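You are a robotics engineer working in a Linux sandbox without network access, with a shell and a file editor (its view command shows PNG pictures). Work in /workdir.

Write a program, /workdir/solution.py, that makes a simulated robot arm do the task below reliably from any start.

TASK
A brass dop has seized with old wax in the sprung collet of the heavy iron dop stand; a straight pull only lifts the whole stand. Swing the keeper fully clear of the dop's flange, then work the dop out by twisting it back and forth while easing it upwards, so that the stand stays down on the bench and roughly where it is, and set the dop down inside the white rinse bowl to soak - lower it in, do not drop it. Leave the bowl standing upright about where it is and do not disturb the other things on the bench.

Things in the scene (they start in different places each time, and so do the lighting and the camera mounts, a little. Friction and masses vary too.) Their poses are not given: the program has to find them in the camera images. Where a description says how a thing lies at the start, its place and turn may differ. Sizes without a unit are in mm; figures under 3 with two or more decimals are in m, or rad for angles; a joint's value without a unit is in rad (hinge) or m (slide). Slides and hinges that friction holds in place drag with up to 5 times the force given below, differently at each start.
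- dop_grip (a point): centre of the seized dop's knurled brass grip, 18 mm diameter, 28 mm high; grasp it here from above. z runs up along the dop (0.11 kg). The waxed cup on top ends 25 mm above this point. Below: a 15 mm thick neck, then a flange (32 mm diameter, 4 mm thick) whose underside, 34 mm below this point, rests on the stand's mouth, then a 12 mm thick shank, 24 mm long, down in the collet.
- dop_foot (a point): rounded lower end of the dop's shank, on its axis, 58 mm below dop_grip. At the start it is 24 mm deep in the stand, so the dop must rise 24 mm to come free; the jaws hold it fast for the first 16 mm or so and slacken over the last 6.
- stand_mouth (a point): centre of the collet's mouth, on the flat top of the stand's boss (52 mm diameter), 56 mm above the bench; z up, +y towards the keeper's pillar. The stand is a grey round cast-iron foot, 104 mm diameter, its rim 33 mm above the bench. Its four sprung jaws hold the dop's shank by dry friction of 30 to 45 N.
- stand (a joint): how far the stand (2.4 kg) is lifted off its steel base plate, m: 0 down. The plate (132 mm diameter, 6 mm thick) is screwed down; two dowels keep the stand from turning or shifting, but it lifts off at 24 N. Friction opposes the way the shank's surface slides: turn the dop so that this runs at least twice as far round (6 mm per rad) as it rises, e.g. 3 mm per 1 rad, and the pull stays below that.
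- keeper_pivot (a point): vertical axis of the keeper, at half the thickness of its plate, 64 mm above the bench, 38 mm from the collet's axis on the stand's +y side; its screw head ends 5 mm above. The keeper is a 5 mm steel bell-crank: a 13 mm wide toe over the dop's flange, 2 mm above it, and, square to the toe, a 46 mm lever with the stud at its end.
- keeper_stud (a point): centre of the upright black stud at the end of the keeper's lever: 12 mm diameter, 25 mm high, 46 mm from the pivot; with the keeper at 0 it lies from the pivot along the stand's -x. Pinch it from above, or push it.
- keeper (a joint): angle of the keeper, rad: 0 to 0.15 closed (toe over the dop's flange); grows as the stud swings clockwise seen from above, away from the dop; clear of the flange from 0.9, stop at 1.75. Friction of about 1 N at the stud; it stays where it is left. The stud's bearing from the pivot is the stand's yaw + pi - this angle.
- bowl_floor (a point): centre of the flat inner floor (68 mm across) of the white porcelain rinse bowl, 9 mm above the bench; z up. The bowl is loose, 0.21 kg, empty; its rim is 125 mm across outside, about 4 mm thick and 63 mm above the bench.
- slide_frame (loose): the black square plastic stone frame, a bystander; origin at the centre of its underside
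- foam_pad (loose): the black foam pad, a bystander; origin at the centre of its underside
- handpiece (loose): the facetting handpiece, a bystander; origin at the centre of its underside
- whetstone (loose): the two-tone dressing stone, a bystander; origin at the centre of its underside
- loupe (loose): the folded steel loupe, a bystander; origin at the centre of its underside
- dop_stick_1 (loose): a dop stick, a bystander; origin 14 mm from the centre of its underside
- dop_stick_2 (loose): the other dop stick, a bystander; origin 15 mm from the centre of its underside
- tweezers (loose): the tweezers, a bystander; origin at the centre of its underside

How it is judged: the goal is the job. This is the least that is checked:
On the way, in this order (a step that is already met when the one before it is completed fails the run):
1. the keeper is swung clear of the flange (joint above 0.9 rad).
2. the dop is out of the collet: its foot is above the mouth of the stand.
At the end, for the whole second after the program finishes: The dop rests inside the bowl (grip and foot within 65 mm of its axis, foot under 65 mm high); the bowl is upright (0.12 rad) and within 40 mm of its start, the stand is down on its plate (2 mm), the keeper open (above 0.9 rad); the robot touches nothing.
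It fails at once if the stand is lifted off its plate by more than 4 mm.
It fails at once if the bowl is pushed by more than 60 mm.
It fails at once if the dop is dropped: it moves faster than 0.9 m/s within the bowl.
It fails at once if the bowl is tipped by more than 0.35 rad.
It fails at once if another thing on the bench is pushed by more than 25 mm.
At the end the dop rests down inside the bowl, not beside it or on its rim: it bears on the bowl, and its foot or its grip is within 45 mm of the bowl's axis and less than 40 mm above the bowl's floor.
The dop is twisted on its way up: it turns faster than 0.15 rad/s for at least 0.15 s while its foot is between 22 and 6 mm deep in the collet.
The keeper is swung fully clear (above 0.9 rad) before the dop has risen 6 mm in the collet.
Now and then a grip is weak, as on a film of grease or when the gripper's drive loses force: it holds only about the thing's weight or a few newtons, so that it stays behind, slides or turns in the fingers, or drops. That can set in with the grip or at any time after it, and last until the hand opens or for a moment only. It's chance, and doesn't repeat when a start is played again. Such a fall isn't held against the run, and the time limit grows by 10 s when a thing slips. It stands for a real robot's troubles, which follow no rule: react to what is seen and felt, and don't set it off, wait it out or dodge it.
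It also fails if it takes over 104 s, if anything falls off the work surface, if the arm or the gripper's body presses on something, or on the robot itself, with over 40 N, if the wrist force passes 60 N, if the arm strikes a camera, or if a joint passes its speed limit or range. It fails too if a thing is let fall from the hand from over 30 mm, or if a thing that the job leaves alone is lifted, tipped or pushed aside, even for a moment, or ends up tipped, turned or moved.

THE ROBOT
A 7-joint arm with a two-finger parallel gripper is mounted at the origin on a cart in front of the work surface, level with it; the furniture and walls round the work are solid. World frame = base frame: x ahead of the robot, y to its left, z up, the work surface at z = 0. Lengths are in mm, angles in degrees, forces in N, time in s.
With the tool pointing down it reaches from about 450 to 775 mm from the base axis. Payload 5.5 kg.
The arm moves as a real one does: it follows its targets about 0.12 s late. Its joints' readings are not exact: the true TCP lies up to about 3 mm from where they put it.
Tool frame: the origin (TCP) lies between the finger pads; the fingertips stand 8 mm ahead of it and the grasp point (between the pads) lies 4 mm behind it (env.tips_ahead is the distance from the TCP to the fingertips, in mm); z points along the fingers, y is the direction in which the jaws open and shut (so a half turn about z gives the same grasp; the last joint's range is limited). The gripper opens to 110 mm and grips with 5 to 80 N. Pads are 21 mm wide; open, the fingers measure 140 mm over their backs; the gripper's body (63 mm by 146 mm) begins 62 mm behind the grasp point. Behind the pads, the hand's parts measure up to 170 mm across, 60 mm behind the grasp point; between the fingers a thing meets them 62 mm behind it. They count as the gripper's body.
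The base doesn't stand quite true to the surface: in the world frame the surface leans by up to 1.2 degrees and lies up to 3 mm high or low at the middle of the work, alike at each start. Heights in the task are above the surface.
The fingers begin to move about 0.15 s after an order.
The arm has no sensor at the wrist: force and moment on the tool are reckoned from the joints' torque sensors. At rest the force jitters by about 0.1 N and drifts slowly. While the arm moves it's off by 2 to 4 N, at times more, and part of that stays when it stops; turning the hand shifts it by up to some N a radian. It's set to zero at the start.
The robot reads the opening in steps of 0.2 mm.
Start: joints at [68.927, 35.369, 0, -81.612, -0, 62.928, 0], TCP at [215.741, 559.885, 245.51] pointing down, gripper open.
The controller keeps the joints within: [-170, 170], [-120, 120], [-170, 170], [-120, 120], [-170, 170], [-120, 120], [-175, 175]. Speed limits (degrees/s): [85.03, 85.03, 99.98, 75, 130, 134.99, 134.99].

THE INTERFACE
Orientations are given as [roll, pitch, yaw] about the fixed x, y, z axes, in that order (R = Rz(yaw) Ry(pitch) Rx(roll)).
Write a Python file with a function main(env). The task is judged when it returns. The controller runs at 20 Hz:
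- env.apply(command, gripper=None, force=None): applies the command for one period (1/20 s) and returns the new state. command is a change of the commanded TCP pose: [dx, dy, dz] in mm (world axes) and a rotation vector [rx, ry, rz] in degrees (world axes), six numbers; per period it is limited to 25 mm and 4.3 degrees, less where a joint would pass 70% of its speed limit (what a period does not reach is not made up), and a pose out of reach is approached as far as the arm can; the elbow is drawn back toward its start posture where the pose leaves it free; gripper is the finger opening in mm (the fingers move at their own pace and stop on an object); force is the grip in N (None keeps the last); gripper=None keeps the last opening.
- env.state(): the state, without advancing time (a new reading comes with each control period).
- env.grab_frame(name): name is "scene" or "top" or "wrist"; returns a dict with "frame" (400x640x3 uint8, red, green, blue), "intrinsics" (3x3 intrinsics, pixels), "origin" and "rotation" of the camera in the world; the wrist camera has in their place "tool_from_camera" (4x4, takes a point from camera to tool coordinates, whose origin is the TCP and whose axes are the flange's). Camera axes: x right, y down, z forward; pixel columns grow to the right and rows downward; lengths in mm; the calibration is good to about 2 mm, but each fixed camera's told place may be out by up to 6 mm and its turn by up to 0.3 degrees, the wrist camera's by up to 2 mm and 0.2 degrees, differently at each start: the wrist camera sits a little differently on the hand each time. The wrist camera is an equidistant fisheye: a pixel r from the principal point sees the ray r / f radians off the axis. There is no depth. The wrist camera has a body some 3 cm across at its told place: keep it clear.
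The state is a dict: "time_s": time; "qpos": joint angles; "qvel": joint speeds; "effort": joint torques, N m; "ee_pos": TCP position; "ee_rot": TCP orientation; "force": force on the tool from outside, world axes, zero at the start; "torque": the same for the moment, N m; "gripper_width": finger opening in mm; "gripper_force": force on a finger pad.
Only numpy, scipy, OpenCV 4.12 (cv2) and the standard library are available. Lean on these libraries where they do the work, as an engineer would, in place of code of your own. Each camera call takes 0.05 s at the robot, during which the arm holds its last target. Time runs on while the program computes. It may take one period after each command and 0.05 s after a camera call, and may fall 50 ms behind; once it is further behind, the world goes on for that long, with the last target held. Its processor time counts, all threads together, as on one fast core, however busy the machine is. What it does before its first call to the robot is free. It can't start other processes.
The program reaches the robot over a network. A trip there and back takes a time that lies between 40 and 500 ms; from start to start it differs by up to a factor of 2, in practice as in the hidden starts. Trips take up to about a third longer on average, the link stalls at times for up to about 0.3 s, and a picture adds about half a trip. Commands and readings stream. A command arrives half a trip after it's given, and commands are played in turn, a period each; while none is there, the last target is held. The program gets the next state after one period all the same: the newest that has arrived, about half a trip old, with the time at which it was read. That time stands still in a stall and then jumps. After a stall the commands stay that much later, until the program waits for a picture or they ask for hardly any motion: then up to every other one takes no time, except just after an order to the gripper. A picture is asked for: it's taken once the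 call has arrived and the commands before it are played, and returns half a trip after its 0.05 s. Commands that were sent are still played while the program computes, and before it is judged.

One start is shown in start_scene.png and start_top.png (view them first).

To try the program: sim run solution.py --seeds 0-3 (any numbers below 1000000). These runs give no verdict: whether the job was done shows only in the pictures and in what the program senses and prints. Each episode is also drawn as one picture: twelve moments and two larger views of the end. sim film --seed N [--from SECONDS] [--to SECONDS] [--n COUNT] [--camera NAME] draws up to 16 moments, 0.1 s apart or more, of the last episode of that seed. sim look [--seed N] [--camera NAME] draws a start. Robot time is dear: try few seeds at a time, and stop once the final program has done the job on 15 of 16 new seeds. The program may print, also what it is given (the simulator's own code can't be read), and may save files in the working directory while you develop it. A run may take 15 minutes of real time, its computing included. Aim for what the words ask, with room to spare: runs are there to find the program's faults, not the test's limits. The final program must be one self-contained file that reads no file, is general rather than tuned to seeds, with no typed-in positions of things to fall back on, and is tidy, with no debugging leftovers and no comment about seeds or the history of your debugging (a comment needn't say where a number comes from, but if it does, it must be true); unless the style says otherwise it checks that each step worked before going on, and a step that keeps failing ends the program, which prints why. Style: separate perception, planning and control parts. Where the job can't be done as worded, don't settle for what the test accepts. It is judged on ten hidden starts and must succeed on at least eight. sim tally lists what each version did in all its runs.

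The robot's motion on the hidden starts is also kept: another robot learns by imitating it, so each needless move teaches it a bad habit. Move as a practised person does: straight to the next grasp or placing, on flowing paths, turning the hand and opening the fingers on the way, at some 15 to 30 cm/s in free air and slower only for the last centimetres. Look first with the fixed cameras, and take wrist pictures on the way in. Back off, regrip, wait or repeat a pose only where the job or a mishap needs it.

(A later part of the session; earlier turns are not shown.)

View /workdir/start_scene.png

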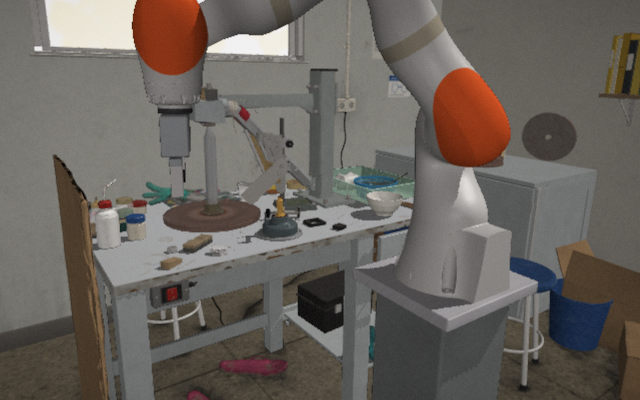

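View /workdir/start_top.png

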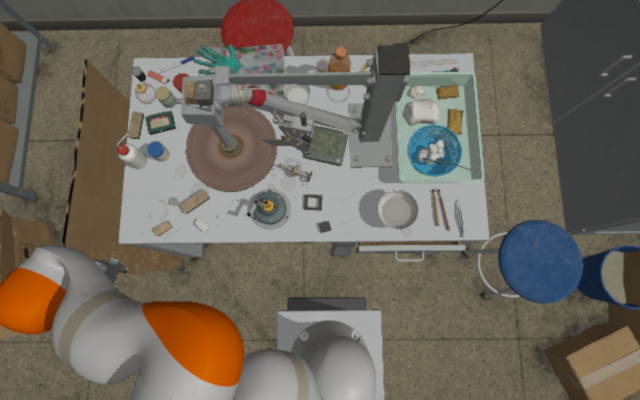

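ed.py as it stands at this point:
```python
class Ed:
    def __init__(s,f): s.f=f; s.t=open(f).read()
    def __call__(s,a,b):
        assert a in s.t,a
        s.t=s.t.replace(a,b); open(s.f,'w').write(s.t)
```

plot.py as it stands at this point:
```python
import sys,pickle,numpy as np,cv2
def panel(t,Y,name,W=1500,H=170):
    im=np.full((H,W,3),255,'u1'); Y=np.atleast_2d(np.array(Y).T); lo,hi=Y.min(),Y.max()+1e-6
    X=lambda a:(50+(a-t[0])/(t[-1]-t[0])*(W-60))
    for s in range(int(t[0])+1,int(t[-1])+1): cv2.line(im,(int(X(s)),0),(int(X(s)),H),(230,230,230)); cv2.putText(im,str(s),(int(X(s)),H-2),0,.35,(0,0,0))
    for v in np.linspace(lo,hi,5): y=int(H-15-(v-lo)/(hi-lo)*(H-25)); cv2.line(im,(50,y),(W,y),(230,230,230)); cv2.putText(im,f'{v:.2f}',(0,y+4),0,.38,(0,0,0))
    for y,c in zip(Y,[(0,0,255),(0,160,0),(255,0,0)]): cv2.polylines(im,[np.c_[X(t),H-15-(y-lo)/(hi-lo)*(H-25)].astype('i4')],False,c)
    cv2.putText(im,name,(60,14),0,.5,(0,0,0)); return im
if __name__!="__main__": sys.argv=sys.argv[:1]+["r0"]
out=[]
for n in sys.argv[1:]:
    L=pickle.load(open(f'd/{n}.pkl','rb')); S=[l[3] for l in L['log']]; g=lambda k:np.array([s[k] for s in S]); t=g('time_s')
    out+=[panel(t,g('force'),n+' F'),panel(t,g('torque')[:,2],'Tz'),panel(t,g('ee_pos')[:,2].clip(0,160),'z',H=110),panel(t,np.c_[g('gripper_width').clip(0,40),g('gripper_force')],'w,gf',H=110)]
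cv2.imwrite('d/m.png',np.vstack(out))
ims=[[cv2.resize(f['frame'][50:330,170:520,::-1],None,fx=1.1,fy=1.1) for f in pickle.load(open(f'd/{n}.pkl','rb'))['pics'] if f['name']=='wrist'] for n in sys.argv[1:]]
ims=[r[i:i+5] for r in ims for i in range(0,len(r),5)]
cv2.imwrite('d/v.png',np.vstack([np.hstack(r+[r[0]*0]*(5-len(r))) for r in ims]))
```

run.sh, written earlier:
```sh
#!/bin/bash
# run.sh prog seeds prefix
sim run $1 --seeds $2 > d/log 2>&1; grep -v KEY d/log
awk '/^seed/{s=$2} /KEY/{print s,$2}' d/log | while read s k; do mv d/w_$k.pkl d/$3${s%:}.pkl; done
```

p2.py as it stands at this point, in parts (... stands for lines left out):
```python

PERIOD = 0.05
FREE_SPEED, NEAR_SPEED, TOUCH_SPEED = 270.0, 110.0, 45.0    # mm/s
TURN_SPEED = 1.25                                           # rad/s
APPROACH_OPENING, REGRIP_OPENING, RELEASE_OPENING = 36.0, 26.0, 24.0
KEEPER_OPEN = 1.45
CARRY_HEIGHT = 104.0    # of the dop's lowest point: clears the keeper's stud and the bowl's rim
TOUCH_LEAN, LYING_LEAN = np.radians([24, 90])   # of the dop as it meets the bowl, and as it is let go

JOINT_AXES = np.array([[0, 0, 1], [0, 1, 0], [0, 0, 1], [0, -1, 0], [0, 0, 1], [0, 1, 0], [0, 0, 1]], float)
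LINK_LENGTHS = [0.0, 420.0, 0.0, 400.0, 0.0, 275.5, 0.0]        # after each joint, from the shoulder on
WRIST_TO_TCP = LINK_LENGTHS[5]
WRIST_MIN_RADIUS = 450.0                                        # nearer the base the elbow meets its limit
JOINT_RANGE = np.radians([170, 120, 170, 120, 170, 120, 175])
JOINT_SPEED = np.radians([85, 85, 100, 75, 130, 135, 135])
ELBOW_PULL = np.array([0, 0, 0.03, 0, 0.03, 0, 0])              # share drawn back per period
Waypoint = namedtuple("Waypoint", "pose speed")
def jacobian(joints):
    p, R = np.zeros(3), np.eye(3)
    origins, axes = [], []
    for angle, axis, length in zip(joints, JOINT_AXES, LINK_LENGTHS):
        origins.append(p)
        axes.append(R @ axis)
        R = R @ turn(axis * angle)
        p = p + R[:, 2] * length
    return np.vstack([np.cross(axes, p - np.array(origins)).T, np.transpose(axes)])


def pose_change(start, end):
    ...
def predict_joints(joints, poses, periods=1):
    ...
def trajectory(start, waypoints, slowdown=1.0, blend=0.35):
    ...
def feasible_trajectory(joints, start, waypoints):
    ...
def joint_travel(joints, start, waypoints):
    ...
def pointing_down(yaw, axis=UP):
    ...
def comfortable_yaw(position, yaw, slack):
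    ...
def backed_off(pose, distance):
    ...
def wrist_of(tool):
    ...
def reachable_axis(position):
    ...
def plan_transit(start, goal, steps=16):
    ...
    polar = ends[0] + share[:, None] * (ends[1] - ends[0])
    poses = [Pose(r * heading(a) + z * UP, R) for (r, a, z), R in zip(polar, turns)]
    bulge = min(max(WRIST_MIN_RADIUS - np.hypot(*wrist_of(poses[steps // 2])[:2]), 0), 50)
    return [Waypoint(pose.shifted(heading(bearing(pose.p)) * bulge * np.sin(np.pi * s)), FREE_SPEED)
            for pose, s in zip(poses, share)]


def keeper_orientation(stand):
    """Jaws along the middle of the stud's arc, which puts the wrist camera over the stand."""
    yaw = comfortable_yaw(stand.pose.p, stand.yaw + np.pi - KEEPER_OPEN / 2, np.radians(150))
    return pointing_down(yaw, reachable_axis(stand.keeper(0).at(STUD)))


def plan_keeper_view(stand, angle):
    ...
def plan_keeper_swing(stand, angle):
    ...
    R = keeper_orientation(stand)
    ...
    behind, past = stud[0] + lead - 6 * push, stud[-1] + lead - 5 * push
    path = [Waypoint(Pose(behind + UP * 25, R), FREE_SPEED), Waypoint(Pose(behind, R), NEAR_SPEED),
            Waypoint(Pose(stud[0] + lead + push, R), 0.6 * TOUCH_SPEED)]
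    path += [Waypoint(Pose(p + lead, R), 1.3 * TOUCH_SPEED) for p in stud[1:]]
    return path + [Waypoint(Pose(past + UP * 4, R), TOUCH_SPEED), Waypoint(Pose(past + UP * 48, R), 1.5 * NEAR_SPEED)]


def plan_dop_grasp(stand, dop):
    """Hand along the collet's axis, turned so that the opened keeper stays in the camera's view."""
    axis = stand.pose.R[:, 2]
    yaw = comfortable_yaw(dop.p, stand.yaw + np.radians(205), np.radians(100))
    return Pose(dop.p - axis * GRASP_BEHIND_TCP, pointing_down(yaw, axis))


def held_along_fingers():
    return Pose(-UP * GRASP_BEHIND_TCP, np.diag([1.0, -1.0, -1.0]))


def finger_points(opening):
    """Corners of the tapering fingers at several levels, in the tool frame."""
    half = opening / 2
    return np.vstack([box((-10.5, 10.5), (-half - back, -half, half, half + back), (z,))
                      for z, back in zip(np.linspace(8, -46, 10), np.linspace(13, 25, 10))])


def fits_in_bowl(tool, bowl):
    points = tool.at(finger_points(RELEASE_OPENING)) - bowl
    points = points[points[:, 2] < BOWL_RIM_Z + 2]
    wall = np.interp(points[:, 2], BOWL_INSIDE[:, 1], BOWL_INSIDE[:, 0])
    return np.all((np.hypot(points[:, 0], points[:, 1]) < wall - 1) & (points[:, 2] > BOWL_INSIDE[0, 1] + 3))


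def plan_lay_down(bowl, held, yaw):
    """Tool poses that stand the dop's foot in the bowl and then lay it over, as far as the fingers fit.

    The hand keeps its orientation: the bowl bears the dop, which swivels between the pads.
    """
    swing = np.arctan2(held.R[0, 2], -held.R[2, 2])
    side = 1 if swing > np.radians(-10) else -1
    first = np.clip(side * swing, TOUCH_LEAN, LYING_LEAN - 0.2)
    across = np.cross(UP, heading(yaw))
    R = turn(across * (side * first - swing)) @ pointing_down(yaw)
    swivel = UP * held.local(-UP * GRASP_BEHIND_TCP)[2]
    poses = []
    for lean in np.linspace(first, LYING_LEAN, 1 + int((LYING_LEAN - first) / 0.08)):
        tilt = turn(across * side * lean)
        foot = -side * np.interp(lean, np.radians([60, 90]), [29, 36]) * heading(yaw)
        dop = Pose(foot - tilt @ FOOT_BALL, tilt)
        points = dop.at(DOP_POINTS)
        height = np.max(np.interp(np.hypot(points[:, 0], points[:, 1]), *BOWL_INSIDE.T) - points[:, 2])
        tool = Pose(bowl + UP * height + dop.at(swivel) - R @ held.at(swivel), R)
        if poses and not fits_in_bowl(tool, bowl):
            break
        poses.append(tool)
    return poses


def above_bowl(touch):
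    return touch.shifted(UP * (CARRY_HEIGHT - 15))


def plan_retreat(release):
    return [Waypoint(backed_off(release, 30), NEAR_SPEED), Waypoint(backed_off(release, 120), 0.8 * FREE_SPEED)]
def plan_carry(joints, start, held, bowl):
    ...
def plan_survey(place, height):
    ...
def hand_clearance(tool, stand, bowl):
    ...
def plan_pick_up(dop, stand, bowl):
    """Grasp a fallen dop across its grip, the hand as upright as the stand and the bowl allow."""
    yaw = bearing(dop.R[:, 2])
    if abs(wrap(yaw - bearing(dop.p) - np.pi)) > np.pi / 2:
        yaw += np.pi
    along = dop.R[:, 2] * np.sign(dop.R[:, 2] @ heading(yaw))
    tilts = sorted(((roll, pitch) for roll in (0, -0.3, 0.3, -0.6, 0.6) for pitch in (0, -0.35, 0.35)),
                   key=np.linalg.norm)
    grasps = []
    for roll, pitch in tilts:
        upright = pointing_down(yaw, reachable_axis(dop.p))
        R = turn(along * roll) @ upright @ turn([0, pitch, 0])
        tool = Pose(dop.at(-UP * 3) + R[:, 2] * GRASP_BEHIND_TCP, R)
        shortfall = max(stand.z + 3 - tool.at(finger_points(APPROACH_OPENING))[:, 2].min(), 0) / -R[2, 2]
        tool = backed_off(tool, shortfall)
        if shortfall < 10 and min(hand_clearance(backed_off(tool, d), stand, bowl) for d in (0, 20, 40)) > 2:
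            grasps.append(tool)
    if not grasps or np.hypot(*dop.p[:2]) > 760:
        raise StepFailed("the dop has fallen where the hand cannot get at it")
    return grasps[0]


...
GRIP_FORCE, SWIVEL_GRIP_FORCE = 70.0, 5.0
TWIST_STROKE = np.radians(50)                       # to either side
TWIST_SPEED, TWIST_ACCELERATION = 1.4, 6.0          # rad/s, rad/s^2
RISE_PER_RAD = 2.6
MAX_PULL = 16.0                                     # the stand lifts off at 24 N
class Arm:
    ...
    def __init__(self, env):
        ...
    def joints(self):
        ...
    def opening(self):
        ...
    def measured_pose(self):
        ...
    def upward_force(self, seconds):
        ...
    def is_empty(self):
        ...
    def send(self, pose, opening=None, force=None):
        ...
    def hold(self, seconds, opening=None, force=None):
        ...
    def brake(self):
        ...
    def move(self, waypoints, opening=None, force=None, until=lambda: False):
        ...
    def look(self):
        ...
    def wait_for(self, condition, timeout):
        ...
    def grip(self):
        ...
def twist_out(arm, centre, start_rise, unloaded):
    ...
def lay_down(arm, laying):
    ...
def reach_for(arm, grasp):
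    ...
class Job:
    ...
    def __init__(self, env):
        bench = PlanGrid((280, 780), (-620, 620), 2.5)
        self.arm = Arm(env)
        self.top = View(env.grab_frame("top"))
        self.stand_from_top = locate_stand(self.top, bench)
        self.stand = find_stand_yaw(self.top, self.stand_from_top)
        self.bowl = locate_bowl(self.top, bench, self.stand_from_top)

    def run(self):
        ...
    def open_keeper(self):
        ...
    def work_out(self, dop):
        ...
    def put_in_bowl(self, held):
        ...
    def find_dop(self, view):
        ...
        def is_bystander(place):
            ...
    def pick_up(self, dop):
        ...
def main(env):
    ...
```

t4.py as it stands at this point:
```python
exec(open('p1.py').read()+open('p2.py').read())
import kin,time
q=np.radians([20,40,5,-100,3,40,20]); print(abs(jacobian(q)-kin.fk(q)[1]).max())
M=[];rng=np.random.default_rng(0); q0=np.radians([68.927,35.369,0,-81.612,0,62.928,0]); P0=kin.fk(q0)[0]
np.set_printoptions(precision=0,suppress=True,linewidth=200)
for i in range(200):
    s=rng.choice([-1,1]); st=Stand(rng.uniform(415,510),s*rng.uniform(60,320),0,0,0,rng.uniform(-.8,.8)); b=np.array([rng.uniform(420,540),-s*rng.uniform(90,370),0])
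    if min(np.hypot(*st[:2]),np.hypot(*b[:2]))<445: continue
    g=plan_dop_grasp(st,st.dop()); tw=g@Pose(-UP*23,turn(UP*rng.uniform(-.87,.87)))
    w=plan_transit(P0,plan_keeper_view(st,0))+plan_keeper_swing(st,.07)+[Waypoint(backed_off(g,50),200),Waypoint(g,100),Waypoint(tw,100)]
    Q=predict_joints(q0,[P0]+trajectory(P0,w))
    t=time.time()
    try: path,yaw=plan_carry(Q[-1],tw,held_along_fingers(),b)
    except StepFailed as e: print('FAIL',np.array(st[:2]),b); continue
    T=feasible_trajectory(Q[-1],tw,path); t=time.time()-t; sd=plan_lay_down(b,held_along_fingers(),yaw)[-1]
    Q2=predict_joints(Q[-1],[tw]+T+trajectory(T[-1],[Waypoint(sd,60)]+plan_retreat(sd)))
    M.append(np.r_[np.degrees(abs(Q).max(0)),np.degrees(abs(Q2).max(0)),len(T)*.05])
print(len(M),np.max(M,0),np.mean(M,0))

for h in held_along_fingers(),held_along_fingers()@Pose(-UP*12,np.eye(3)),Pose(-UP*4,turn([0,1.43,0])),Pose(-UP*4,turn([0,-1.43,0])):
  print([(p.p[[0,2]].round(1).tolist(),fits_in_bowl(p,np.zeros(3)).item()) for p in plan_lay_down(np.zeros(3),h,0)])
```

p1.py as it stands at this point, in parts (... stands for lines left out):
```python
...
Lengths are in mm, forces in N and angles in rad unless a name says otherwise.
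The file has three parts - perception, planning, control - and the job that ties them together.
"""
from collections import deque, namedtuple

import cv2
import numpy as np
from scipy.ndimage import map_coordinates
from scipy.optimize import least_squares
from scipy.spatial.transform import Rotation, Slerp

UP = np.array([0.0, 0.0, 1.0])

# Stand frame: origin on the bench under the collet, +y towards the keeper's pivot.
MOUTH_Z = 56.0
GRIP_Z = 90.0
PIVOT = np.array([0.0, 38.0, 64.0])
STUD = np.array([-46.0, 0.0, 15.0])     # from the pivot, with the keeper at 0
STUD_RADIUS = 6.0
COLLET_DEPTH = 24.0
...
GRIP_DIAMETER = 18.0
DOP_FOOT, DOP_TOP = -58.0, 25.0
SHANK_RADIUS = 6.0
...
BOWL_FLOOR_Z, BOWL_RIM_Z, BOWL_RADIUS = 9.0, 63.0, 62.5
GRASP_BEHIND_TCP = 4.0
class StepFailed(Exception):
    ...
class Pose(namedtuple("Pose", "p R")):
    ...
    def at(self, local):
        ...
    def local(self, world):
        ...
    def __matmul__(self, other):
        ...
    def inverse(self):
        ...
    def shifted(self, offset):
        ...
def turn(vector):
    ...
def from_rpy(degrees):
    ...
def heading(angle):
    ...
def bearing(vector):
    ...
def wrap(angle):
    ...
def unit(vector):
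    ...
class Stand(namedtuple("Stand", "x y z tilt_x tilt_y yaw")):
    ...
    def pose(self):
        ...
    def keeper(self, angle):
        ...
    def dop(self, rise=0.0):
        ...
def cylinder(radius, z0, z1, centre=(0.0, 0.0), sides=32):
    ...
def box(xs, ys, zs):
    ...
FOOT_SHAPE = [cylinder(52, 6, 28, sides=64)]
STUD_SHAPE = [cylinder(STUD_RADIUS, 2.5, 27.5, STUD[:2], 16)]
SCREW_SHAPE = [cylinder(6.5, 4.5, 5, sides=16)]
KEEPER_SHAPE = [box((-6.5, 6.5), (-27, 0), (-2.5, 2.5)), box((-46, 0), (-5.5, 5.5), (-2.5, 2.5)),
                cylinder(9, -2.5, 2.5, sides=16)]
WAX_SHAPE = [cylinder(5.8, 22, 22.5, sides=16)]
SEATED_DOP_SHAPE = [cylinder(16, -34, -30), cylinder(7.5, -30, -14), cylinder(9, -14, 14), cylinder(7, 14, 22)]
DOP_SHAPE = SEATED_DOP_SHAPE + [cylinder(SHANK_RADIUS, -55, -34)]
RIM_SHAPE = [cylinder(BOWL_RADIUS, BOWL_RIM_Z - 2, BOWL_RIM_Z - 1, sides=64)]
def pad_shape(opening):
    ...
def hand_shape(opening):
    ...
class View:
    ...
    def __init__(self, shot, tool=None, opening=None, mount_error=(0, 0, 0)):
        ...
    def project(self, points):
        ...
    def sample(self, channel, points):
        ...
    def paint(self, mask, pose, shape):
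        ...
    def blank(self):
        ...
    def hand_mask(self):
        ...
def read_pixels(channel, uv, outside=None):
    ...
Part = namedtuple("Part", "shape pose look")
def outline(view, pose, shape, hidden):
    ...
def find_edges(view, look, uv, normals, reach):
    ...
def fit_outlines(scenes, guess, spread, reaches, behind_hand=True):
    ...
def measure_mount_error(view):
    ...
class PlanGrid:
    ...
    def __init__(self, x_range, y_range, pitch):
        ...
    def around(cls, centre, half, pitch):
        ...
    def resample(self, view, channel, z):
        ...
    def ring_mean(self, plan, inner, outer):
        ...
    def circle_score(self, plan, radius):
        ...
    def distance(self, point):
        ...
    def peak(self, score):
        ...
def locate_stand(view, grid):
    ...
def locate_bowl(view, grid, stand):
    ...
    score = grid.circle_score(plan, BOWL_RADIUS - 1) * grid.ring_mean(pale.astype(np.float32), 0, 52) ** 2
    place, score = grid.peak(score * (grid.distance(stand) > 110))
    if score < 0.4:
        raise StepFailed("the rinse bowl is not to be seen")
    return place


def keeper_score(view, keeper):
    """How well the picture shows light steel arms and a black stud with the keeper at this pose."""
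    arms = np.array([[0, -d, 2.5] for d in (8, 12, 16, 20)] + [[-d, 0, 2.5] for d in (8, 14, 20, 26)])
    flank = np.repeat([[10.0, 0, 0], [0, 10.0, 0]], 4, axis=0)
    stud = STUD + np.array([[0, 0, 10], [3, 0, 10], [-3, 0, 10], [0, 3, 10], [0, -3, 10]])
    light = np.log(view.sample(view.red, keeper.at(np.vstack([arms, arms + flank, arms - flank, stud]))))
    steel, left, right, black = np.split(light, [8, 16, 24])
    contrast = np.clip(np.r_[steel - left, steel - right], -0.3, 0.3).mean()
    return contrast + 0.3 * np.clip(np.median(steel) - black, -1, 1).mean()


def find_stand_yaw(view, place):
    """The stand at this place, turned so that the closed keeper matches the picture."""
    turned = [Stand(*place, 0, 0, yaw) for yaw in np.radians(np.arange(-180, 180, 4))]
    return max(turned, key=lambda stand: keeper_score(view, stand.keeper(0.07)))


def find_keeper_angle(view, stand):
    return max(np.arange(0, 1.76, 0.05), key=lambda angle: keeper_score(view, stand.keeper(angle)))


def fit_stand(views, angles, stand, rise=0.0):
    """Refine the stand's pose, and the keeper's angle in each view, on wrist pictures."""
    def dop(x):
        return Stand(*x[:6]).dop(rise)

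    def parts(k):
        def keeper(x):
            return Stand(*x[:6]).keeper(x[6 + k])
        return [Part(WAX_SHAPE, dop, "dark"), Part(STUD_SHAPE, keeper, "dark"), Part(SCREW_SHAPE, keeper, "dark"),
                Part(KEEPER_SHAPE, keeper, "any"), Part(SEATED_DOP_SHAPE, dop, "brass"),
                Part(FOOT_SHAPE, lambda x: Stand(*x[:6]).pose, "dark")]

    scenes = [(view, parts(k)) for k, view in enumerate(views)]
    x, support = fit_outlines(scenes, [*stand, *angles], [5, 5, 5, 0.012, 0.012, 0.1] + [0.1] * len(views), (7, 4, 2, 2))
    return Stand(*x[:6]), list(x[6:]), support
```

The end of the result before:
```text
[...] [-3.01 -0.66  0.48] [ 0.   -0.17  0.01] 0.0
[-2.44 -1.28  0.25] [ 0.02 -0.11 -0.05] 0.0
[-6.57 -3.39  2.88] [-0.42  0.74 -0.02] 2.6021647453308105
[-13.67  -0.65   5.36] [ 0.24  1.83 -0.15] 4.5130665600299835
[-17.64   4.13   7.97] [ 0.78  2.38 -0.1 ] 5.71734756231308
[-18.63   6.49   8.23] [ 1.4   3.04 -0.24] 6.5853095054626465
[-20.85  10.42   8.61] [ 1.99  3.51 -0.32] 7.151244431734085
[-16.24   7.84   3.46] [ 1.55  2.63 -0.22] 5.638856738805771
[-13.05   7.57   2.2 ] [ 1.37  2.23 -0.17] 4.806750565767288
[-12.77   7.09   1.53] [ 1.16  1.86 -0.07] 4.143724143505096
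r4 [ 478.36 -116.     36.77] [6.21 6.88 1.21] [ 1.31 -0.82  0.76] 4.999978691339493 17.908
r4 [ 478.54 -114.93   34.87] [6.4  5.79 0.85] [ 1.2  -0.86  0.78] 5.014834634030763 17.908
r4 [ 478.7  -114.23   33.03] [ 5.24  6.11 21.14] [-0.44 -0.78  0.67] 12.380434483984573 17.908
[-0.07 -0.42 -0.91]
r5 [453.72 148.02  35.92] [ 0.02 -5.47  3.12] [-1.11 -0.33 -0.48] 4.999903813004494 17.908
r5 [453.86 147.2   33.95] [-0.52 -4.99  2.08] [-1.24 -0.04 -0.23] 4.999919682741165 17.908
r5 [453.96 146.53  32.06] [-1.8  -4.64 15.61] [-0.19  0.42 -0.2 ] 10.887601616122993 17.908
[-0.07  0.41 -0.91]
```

```bash
cd /workdir; python3 - <<'E'
from ed import Ed
r=Ed('p2.py')
def between(a,b): return r.t[r.t.index(a):r.t.index(b)]
r(between("def keeper_orientation","def plan_dop_grasp"),'''def keeper_orientation(stand, angle):
    """Pads nearly square to the stud's way, since a slanted pad wedges it; the camera is over the stand."""
    yaw = comfortable_yaw(stand.pose.p, stand.yaw + np.pi - 0.2 - 0.72 * angle, np.radians(155))
    return pointing_down(yaw, reachable_axis(stand.keeper(0).at(STUD)))


def plan_keeper_view(stand, angle):
    return Pose(stand.keeper(angle).at(STUD) + UP * 70, keeper_orientation(stand, angle))


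def plan_keeper_swing(stand, start):
    """Lower the open fingers round the stud, push it along its arc with one pad, and lift off."""
    def pushing_at(angle, height=0.0):
        R = keeper_orientation(stand, angle)
        lead = R[:, 1] * (APPROACH_OPENING / 2 - STUD_RADIUS)
        return Pose(stand.keeper(angle).at(STUD) + lead + UP * (6 + height), R)

    behind, past = start - 0.15, KEEPER_OPEN - 0.1
    path = [Waypoint(pushing_at(behind, 25), FREE_SPEED), Waypoint(pushing_at(behind), NEAR_SPEED),
            Waypoint(pushing_at(start), TOUCH_SPEED)]
    path += [Waypoint(pushing_at(angle), 0.7 * NEAR_SPEED) for angle in np.linspace(start, KEEPER_OPEN, 10)[1:]]
    return path + [Waypoint(pushing_at(past, 4), TOUCH_SPEED), Waypoint(pushing_at(past, 48), 1.5 * NEAR_SPEED)]


''')
r(between("TOUCH_LEAN, LYING","JOINT_AXES"),'''TOUCH_LEAN = np.radians(24)     # of the dop as its foot meets the bowl
FOOT_OFFSET = 29.0              # of the foot from the bowl's centre, leaving room to lay the dop over
LOWEST_TIPS_IN_BOWL = 30.0      # above the bench: the fingers meet a hard stop in the bowl at about 24

''')
r(between("def finger_points","def above_bowl"),'''def finger_points(opening):
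    """Corners of the fingers at several levels, in the tool frame, widening towards the hand."""
    half = opening / 2
    return np.vstack([box((-10.5, 10.5), (-half - back, -half, half, half + back), (z,))
                      for z, back in zip(np.linspace(8, -46, 10), np.linspace(13, 22, 10))])


def plan_lay_down(bowl, held, yaw):
    """Tool poses that stand the dop's foot in the bowl and then lay it over, as far as the fingers can follow.

    The hand keeps its orientation: the bowl bears the dop, which swivels between the pads.
    """
    swing = np.arctan2(held.R[0, 2], -held.R[2, 2])
    side = 1 if swing > np.radians(-10) else -1
    first = np.clip(side * swing, TOUCH_LEAN, max(2 * TOUCH_LEAN, side * swing - TOUCH_LEAN))
    across = np.cross(UP, heading(yaw))
    R = turn(across * (side * first - swing)) @ pointing_down(yaw)
    swivel = UP * held.local(-UP * GRASP_BEHIND_TCP)[2]
    poses = []
    for lean in first + np.arange(0, 1.2, 0.05):
        tilt = turn(across * side * lean)
        dop = Pose(-side * FOOT_OFFSET * heading(yaw) - tilt @ FOOT_BALL, tilt)
        points = dop.at(DOP_POINTS)
        height = np.max(np.interp(np.hypot(points[:, 0], points[:, 1]), *BOWL_INSIDE.T) - points[:, 2])
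        tool = Pose(UP * height + dop.at(swivel) - R @ held.at(swivel), R)
        x, y, z = tool.at(finger_points(RELEASE_OPENING)).T
        wall = np.interp(z, BOWL_INSIDE[:, 1], BOWL_INSIDE[:, 0])
        if poses and np.any((np.hypot(x, y) > wall - 3) & (z < BOWL_RIM_Z + 3)):
            break
        poses.append(tool.shifted(bowl + UP * max(LOWEST_TIPS_IN_BOWL - z.min(), 0)))
        if z.min() < LOWEST_TIPS_IN_BOWL:
            break
    return poses


''')
r(between("    tilts = sorted(","    grasps = []"),'''    towards_cup = -0.35 * np.sign(dop.R[:, 2] @ heading(yaw))
    tilts = [(roll, pitch) for roll in (0, -0.3, 0.3, -0.6, 0.6) for pitch in (towards_cup, 0, -towards_cup)]
''')
r("the hand as upright as the stand and the bowl allow.","from the cup's side unless the stand or the bowl is in the way.")
r=Ed('p1.py'); r(".max() < 55 and",".max() < BOWL_INSIDE[-1, 0] and")
t=open('t4.py').read().replace("(p.p[[0,2]].round(1).tolist(),fits_in_bowl(p,np.zeros(3)).item())","p.p[[0,2]].round(1).tolist()").replace("1.43","1.8")
t+='''
st=Stand(450,200,0,0,0,.3); P=[w.pose for w in plan_keeper_swing(st,.07)]
np.set_printoptions(precision=2)
print('stud in tool',P[2].local(st.keeper(.07).at(STUD)),'moves',P[2].R.T@(P[3].p-P[2].p))
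for y in 0,3:
  d=Pose(np.array([470,0,12.]),turn(UP*y)@turn([0,1.71,0])); g=plan_pick_up(d,st,np.array([450,-200,0])); print(g.p,(g.inverse()@d).R[:,2])
'''
open('t4.py','w').write(t)
E
python3 t4.py | tail -9
```

```text
1.1368683772161603e-13
184 [ 69.  57.  24. 120.  26.  63. 134.  62.  60.  45. 116.  21.  79. 155.   3.] [ 69.  43.  20. 110.  21.  63.  79.  29.  50.  31. 110.  12.  48.  95.   2.]
[[-9.5, 58.8], [-7.1, 57.7], [-4.8, 56.5], [-2.6, 55.2], [-0.5, 53.7], [1.6, 52.1], [3.6, 50.4], [5.5, 48.6], [7.4, 46.7], [9.1, 44.8], [10.7, 42.8], [12.2, 41.6]]
[[-4.6, 69.7], [-1.7, 68.4], [1.1, 66.9], [3.8, 65.3], [6.5, 63.5], [9.1, 61.5], [11.5, 59.4], [13.9, 57.2], [16.1, 54.9], [18.2, 52.5], [20.2, 50.1], [22.1, 47.6], [23.9, 44.9]]
[[14.1, 42.7], [15.6, 41.6]]
[[-14.1, 42.7], [-15.6, 41.6]]
stud in tool [  0. -12.   6.] moves [-0.59  6.94  0.  ]
[467.65  -0.    14.12] [-0.98  0.   -0.21]
[472.33  -0.33  14.12] [ 0.98 -0.   -0.21]
```

```bash
cd /workdir; cat p1.py p2.py rec.py > dev.py; ./run.sh dev.py 2,4,5 r; python3 plot.py r2 r4 r5
```

View /workdir/d/m.png

View /workdir/d/v.png

```text
seed 2: stopped at 104.01 s: out of time (104.01 s, 0.32 s of it while the program computed)
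  peaks (forces smoothed over 0.04 s; joint_speed as a share of its limit): {'wrist_N': 27.81, 'joint_speed': 0.52}
  printed:
    2.6 fit_stand [443.28 181.25  -2.08   0.    -0.04  70.71] 0.1
    7.8 fit_stand [443.77 181.63  -1.07   0.03   0.03  70.63] 0.13 1.08
    12.2 fit_stand [443.82 181.65  -1.22  -0.02   0.14  69.81] 0.13 1.04 1.08
    16.7 fit_stand [443.84 181.7   -1.31  -0.02   0.15  69.07] 0.12 1.01 1.07 1.13
    43.2 twist_out False
    43.6 find_dop_in_stand P[444.  181.4  91.7] z[-0.    0.01  1.  ] 0.77
    The dop slipped in the fingers; gripping it again.
    69.9 twist_out False
    70.3 find_dop_in_stand P[444.1 181.3  91.6] z[-0.    0.01  1.  ] 0.78
    The dop slipped in the fingers; gripping it again.
    96.6 twist_out False
    97.0 find_dop_in_stand P[444.2 181.4  91.4] z[-0.    0.01  1.  ] 0.79
    The dop slipped in the fingers; gripping it again.
seed 4: ran (21.41 s, 0.17 s of it while the program computed)
  peaks (forces smoothed over 0.04 s; joint_speed as a share of its limit): {'wrist_N': 15.03, 'joint_speed': 0.5}
  printed:
    2.6 fit_stand [489.65 154.59  -3.18   0.06  -0.04 -34.5 ] 0.12
    6.4 fit_stand [489.74 154.69  -3.14   0.05  -0.09 -34.07] 0.12 1.37
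    14.6 twist_out True
    14.6 plan_carry path 1.4
    16.7 fit_bowl [ 476.14 -126.95   -3.45]
    16.7 find_dop_in_hand P[ 0.1 -0.4 -4.9] z[-0.02 -0.   -1.  ] 0.84
    18.3 lay_down None
    20.0 find_dop_in_stand P[489.5 154.6 128.9] z[-0. -0.  1.] 0.0
    20.0 find_loose_dop P[ 478.3 -113.7    8.7] z[ 0.16  0.99 -0.03]
    The dop lies in the rinse bowl.
seed 5: ran (23.27 s, 0.22 s of it while the program computed)
  peaks (forces smoothed over 0.04 s; joint_speed as a share of its limit): {'wrist_N': 15.52, 'joint_speed': 0.5}
  printed:
    4.1 fit_stand [ 438.22 -230.43   -0.81   -0.12   -0.05  -18.78] 0.14
    7.9 fit_stand [ 438.63 -229.82   -0.62   -0.04   -0.19  -17.51] 0.15 1.42
    16.0 twist_out True
    16.0 plan_carry path 4.89
    18.6 fit_bowl [451.93 160.91  -0.73]
    18.6 find_dop_in_hand P[-0.  -0.3 -4.3] z[-0.01 -0.   -1.  ] 0.84
    20.2 lay_down None
    21.9 find_dop_in_stand P[ 438.2 -229.7  131.4] z[-0.  0.  1.] 0.0
    21.9 find_loose_dop P[456.3 144.5  11.1] z[ 0.2  -0.98 -0.03]
    The dop lies in the rinse bowl.
seed 2 drawn, picture: /workdir/pics/film_35_2.png
seed 4 drawn, picture: /workdir/pics/film_35_4.png
seed 5 drawn, picture: /workdir/pics/film_35_5.png
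3 run
```

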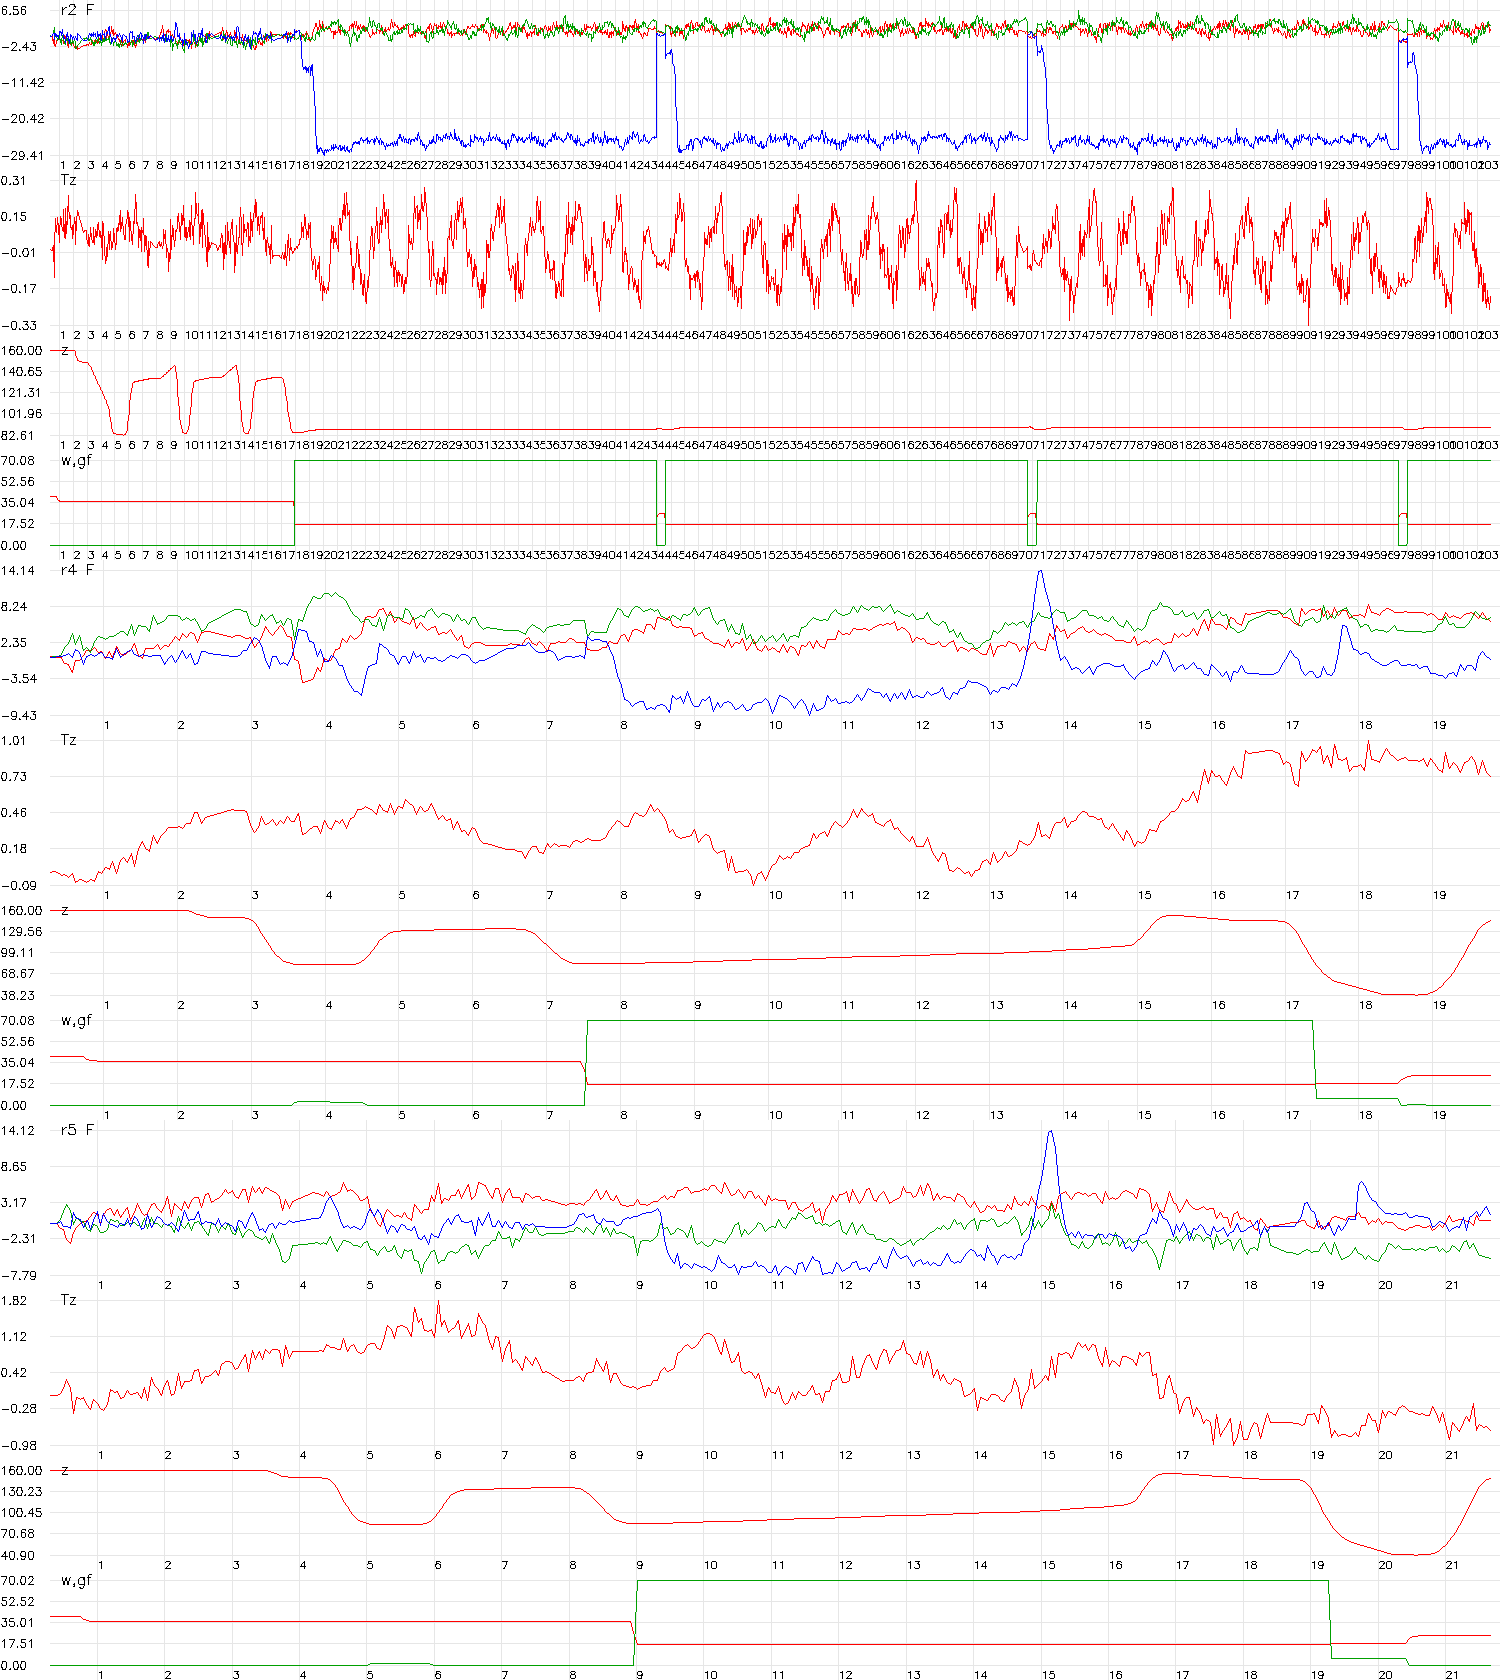

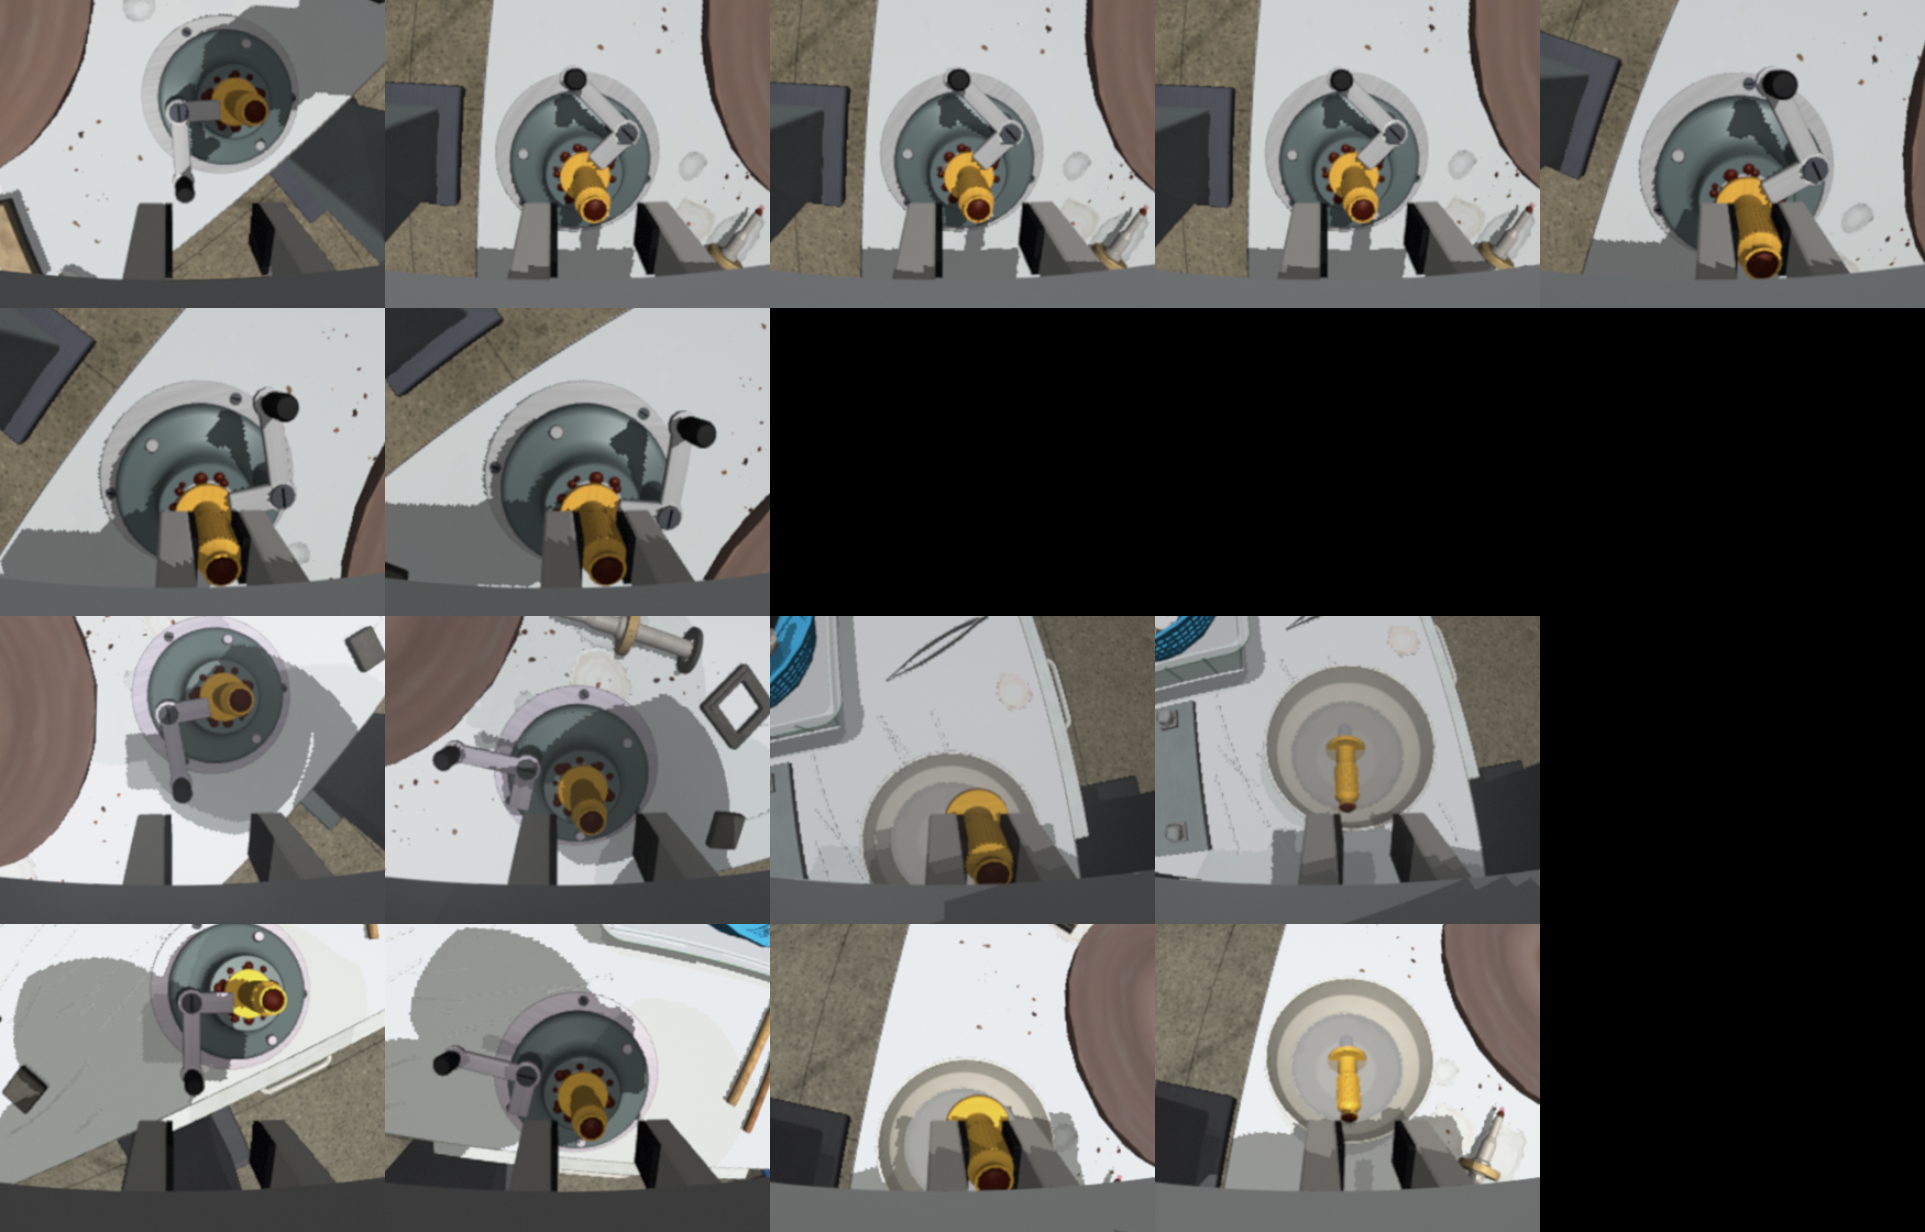

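```bash
cd /workdir; python3 - <<'E'
from ed import Ed
r=Ed('p1.py')
def between(a,b): return r.t[r.t.index(a):r.t.index(b)]
r(between("def keeper_score","def fit_bowl"),'''def keeper_score(view, keeper):
    """How well the picture shows light steel arms and a black stud with the keeper at this pose."""
    arms = np.array([[0, -d, 2.5] for d in (8, 12, 16, 20)] + [[-d, 0, 2.5] for d in (8, 14, 20, 26)])
    flank = np.repeat([[10.0, 0, 0], [0, 10.0, 0]], 4, axis=0)
    stud = STUD + np.array([[0, 0, 10], [3, 0, 10], [-3, 0, 10], [0, 3, 10], [0, -3, 10]])
    light = np.log(view.sample(view.red, keeper.at(np.vstack([arms, arms + flank, arms - flank, stud]))))
    steel, left, right, black = np.split(light, [8, 16, 24])
    contrast = np.clip(np.r_[steel - left, steel - right], -0.3, 0.3).mean()
    return contrast + 0.3 * np.clip(np.median(steel) - black, -1, 1).mean()


def likely_yaws(view, stand):
    """The stand turned so that the closed keeper matches the picture, the best match first."""
    turned = [stand._replace(yaw=yaw) for yaw in np.radians(np.arange(-180, 180, 3))]
    scores = np.array([keeper_score(view, each.keeper(0.07)) for each in turned])
    peaks = np.flatnonzero(scores == maximum_filter1d(scores, 9, mode="wrap"))
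    return [turned[i] for i in peaks[np.argsort(-scores[peaks])]]


def find_keeper_angle(view, stand):
    return max(np.arange(0, 1.76, 0.05), key=lambda angle: keeper_score(view, stand.keeper(angle)))


def fit_stand(views, angles, stand):
    """Refine the stand's pose, and the keeper's angle in each view, on wrist pictures.

    Also returns how well the keeper matches in the last view, 0 to 1.
    """
    def dop(x):
        return Stand(*x[:6]).dop()

    def parts(k):
        def keeper(x):
            return Stand(*x[:6]).keeper(x[6 + k])
        return [Part(WAX_SHAPE, dop, "dark"), Part(STUD_SHAPE, keeper, "dark"), Part(SCREW_SHAPE, keeper, "dark"),
                Part(KEEPER_SHAPE, keeper, "any"), Part(BRASS_SHAPE, dop, "brass"),
                Part(FOOT_SHAPE, lambda x: Stand(*x[:6]).pose, "dark")]

    scenes = [(view, view.hand_mask(), parts(k)) for k, view in enumerate(views)]
    spread = [5, 5, 5, 0.012, 0.012, 0.1] + [0.1] * len(views)
    x, support = fit_outlines(scenes, [*stand, *angles], spread, (7, 4, 2, 2))
    return Stand(*x[:6]), list(x[6:]), np.mean(support[-5:-2])


def measure_stand(view, guess):
    """Find the stand near the guess in a first wrist picture: its round parts first, then its turn."""
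    round_parts = [Part(WAX_SHAPE, lambda x: Pose(x + UP * GRIP_Z, np.eye(3)), "dark"),
                   Part(BRASS_SHAPE, lambda x: Pose(x + UP * GRIP_Z, np.eye(3)), "brass"),
                   Part(FOOT_SHAPE, lambda x: Pose(x, np.eye(3)), "dark")]
    place = locate_stand(view, PlanGrid.around(guess, 100, 2.0))
    place, _ = fit_outlines([(view, view.hand_mask(), round_parts)], place, [5, 5, 5], (8, 4, 2))
    fits = [fit_stand([view], [0.07], stand) for stand in likely_yaws(view, Stand(*place, 0, 0, 0))[:3]]
    return max(fits, key=lambda fit: fit[2])


''')
r("import map_coordinates","import map_coordinates, maximum_filter1d")
r=Ed('p2.py')
r("self.stand = find_stand_yaw(self.top, self.stand_from_top)","self.stand = likely_yaws(self.top, Stand(*self.stand_from_top, 0, 0, 0))[0]")
r('''    return Pose(stand.keeper(angle).at(STUD) + UP * 70, keeper_orientation(stand, angle))''','''    R = keeper_orientation(stand, angle)
    return Pose(stand.keeper(angle).at(STUD) + UP * 75 + R[:, 0] * 12, R)''')
E
cat > t6.py <<'E'
exec(open('p1.py').read())
import pickle,glob,time
np.set_printoptions(precision=2,suppress=True,linewidth=200)
def mk(f,e=(0,0,0)):
    st=f.get('st2',f['st']); return View(f,Pose(st['ee_pos'],from_rpy(st['ee_rot'])),st['gripper_width'],e)
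G=PlanGrid((280,780),(-620,620),2.5)
import sys
for n in sys.argv[1:] or sorted(glob.glob('d/r*.pkl')):
    P=pickle.load(open(n,'rb'))['pics']; top=View(P[0]); s=locate_stand(top,G); ty=likely_yaws(top,Stand(*s,0,0,0))
    e=measure_mount_error(mk(P[1])); v=mk(P[1],e); t=time.time(); st,a,m=measure_stand(v,s); t=time.time()-t
    Y=likely_yaws(v,st)[:4]
    print(n,'top',round(np.degrees(ty[0].yaw)),np.array([keeper_score(top,y.keeper(.07)) for y in ty[:2]]),'wrist',round(np.degrees(st.yaw)),round(m,2),np.array([keeper_score(v,y.keeper(.07)) for y in Y]),np.array([fit_stand([v],[.07],y)[2] for y in Y]),round(t,2),end=' ')
    v2=mk(P[2],e); st2,a2,m2=fit_stand([v,v2],a+[find_keeper_angle(v2,st)],st); print('v2',np.array(a2),round(m2,2),round(keeper_score(v2,st2.keeper(a2[1])),2),round(keeper_score(v2,st2.keeper(a2[0])),2))
E
python3 t6.py
```

```text
d/r0.pkl top -18 [0.35 0.09] wrist -16 0.73 [ 0.38 -0.12 -0.17 -0.17] [0.74 0.22 0.1  0.07] 0.07 v2 [0.06 1.33] 0.69 0.32 -0.12
d/r1.pkl top 39 [0.22 0.1 ] wrist 35 0.78 [ 0.58 -0.04 -0.12 -0.13] [0.78 0.17 0.16 0.09] 0.08 v2 [0.11 1.35] 0.72 0.4 -0.24
d/r2.pkl top -33 [0.13 0.09] wrist -33 0.72 [0.53 0.45 0.13 0.09] [0.74 0.07 0.13 0.24] 0.08 v2 [0.1  0.11] 0.8 0.57 0.57
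d/r3.pkl top 3 [ 0.48 -0.12] wrist 6 0.76 [ 0.5  -0.18 -0.23 -0.23] [0.77 0.07 0.13 0.14] 0.08 v2 [0.09 1.34] 0.76 0.24 -0.12
d/r4.pkl top -39 [0.41 0.05] wrist -34 0.78 [ 0.44 -0.09 -0.1  -0.13] [0.78 0.17 0.19 0.15] 0.08 v2 [0.12 1.37] 0.67 0.42 -0.29
d/r5.pkl top -18 [ 0.48 -0.01] wrist -19 0.7 [0.5  0.19 0.09 0.06] [0.7  0.28 0.18 0.04] 0.07 v2 [0.15 1.42] 0.58 0.4 -0.26
```

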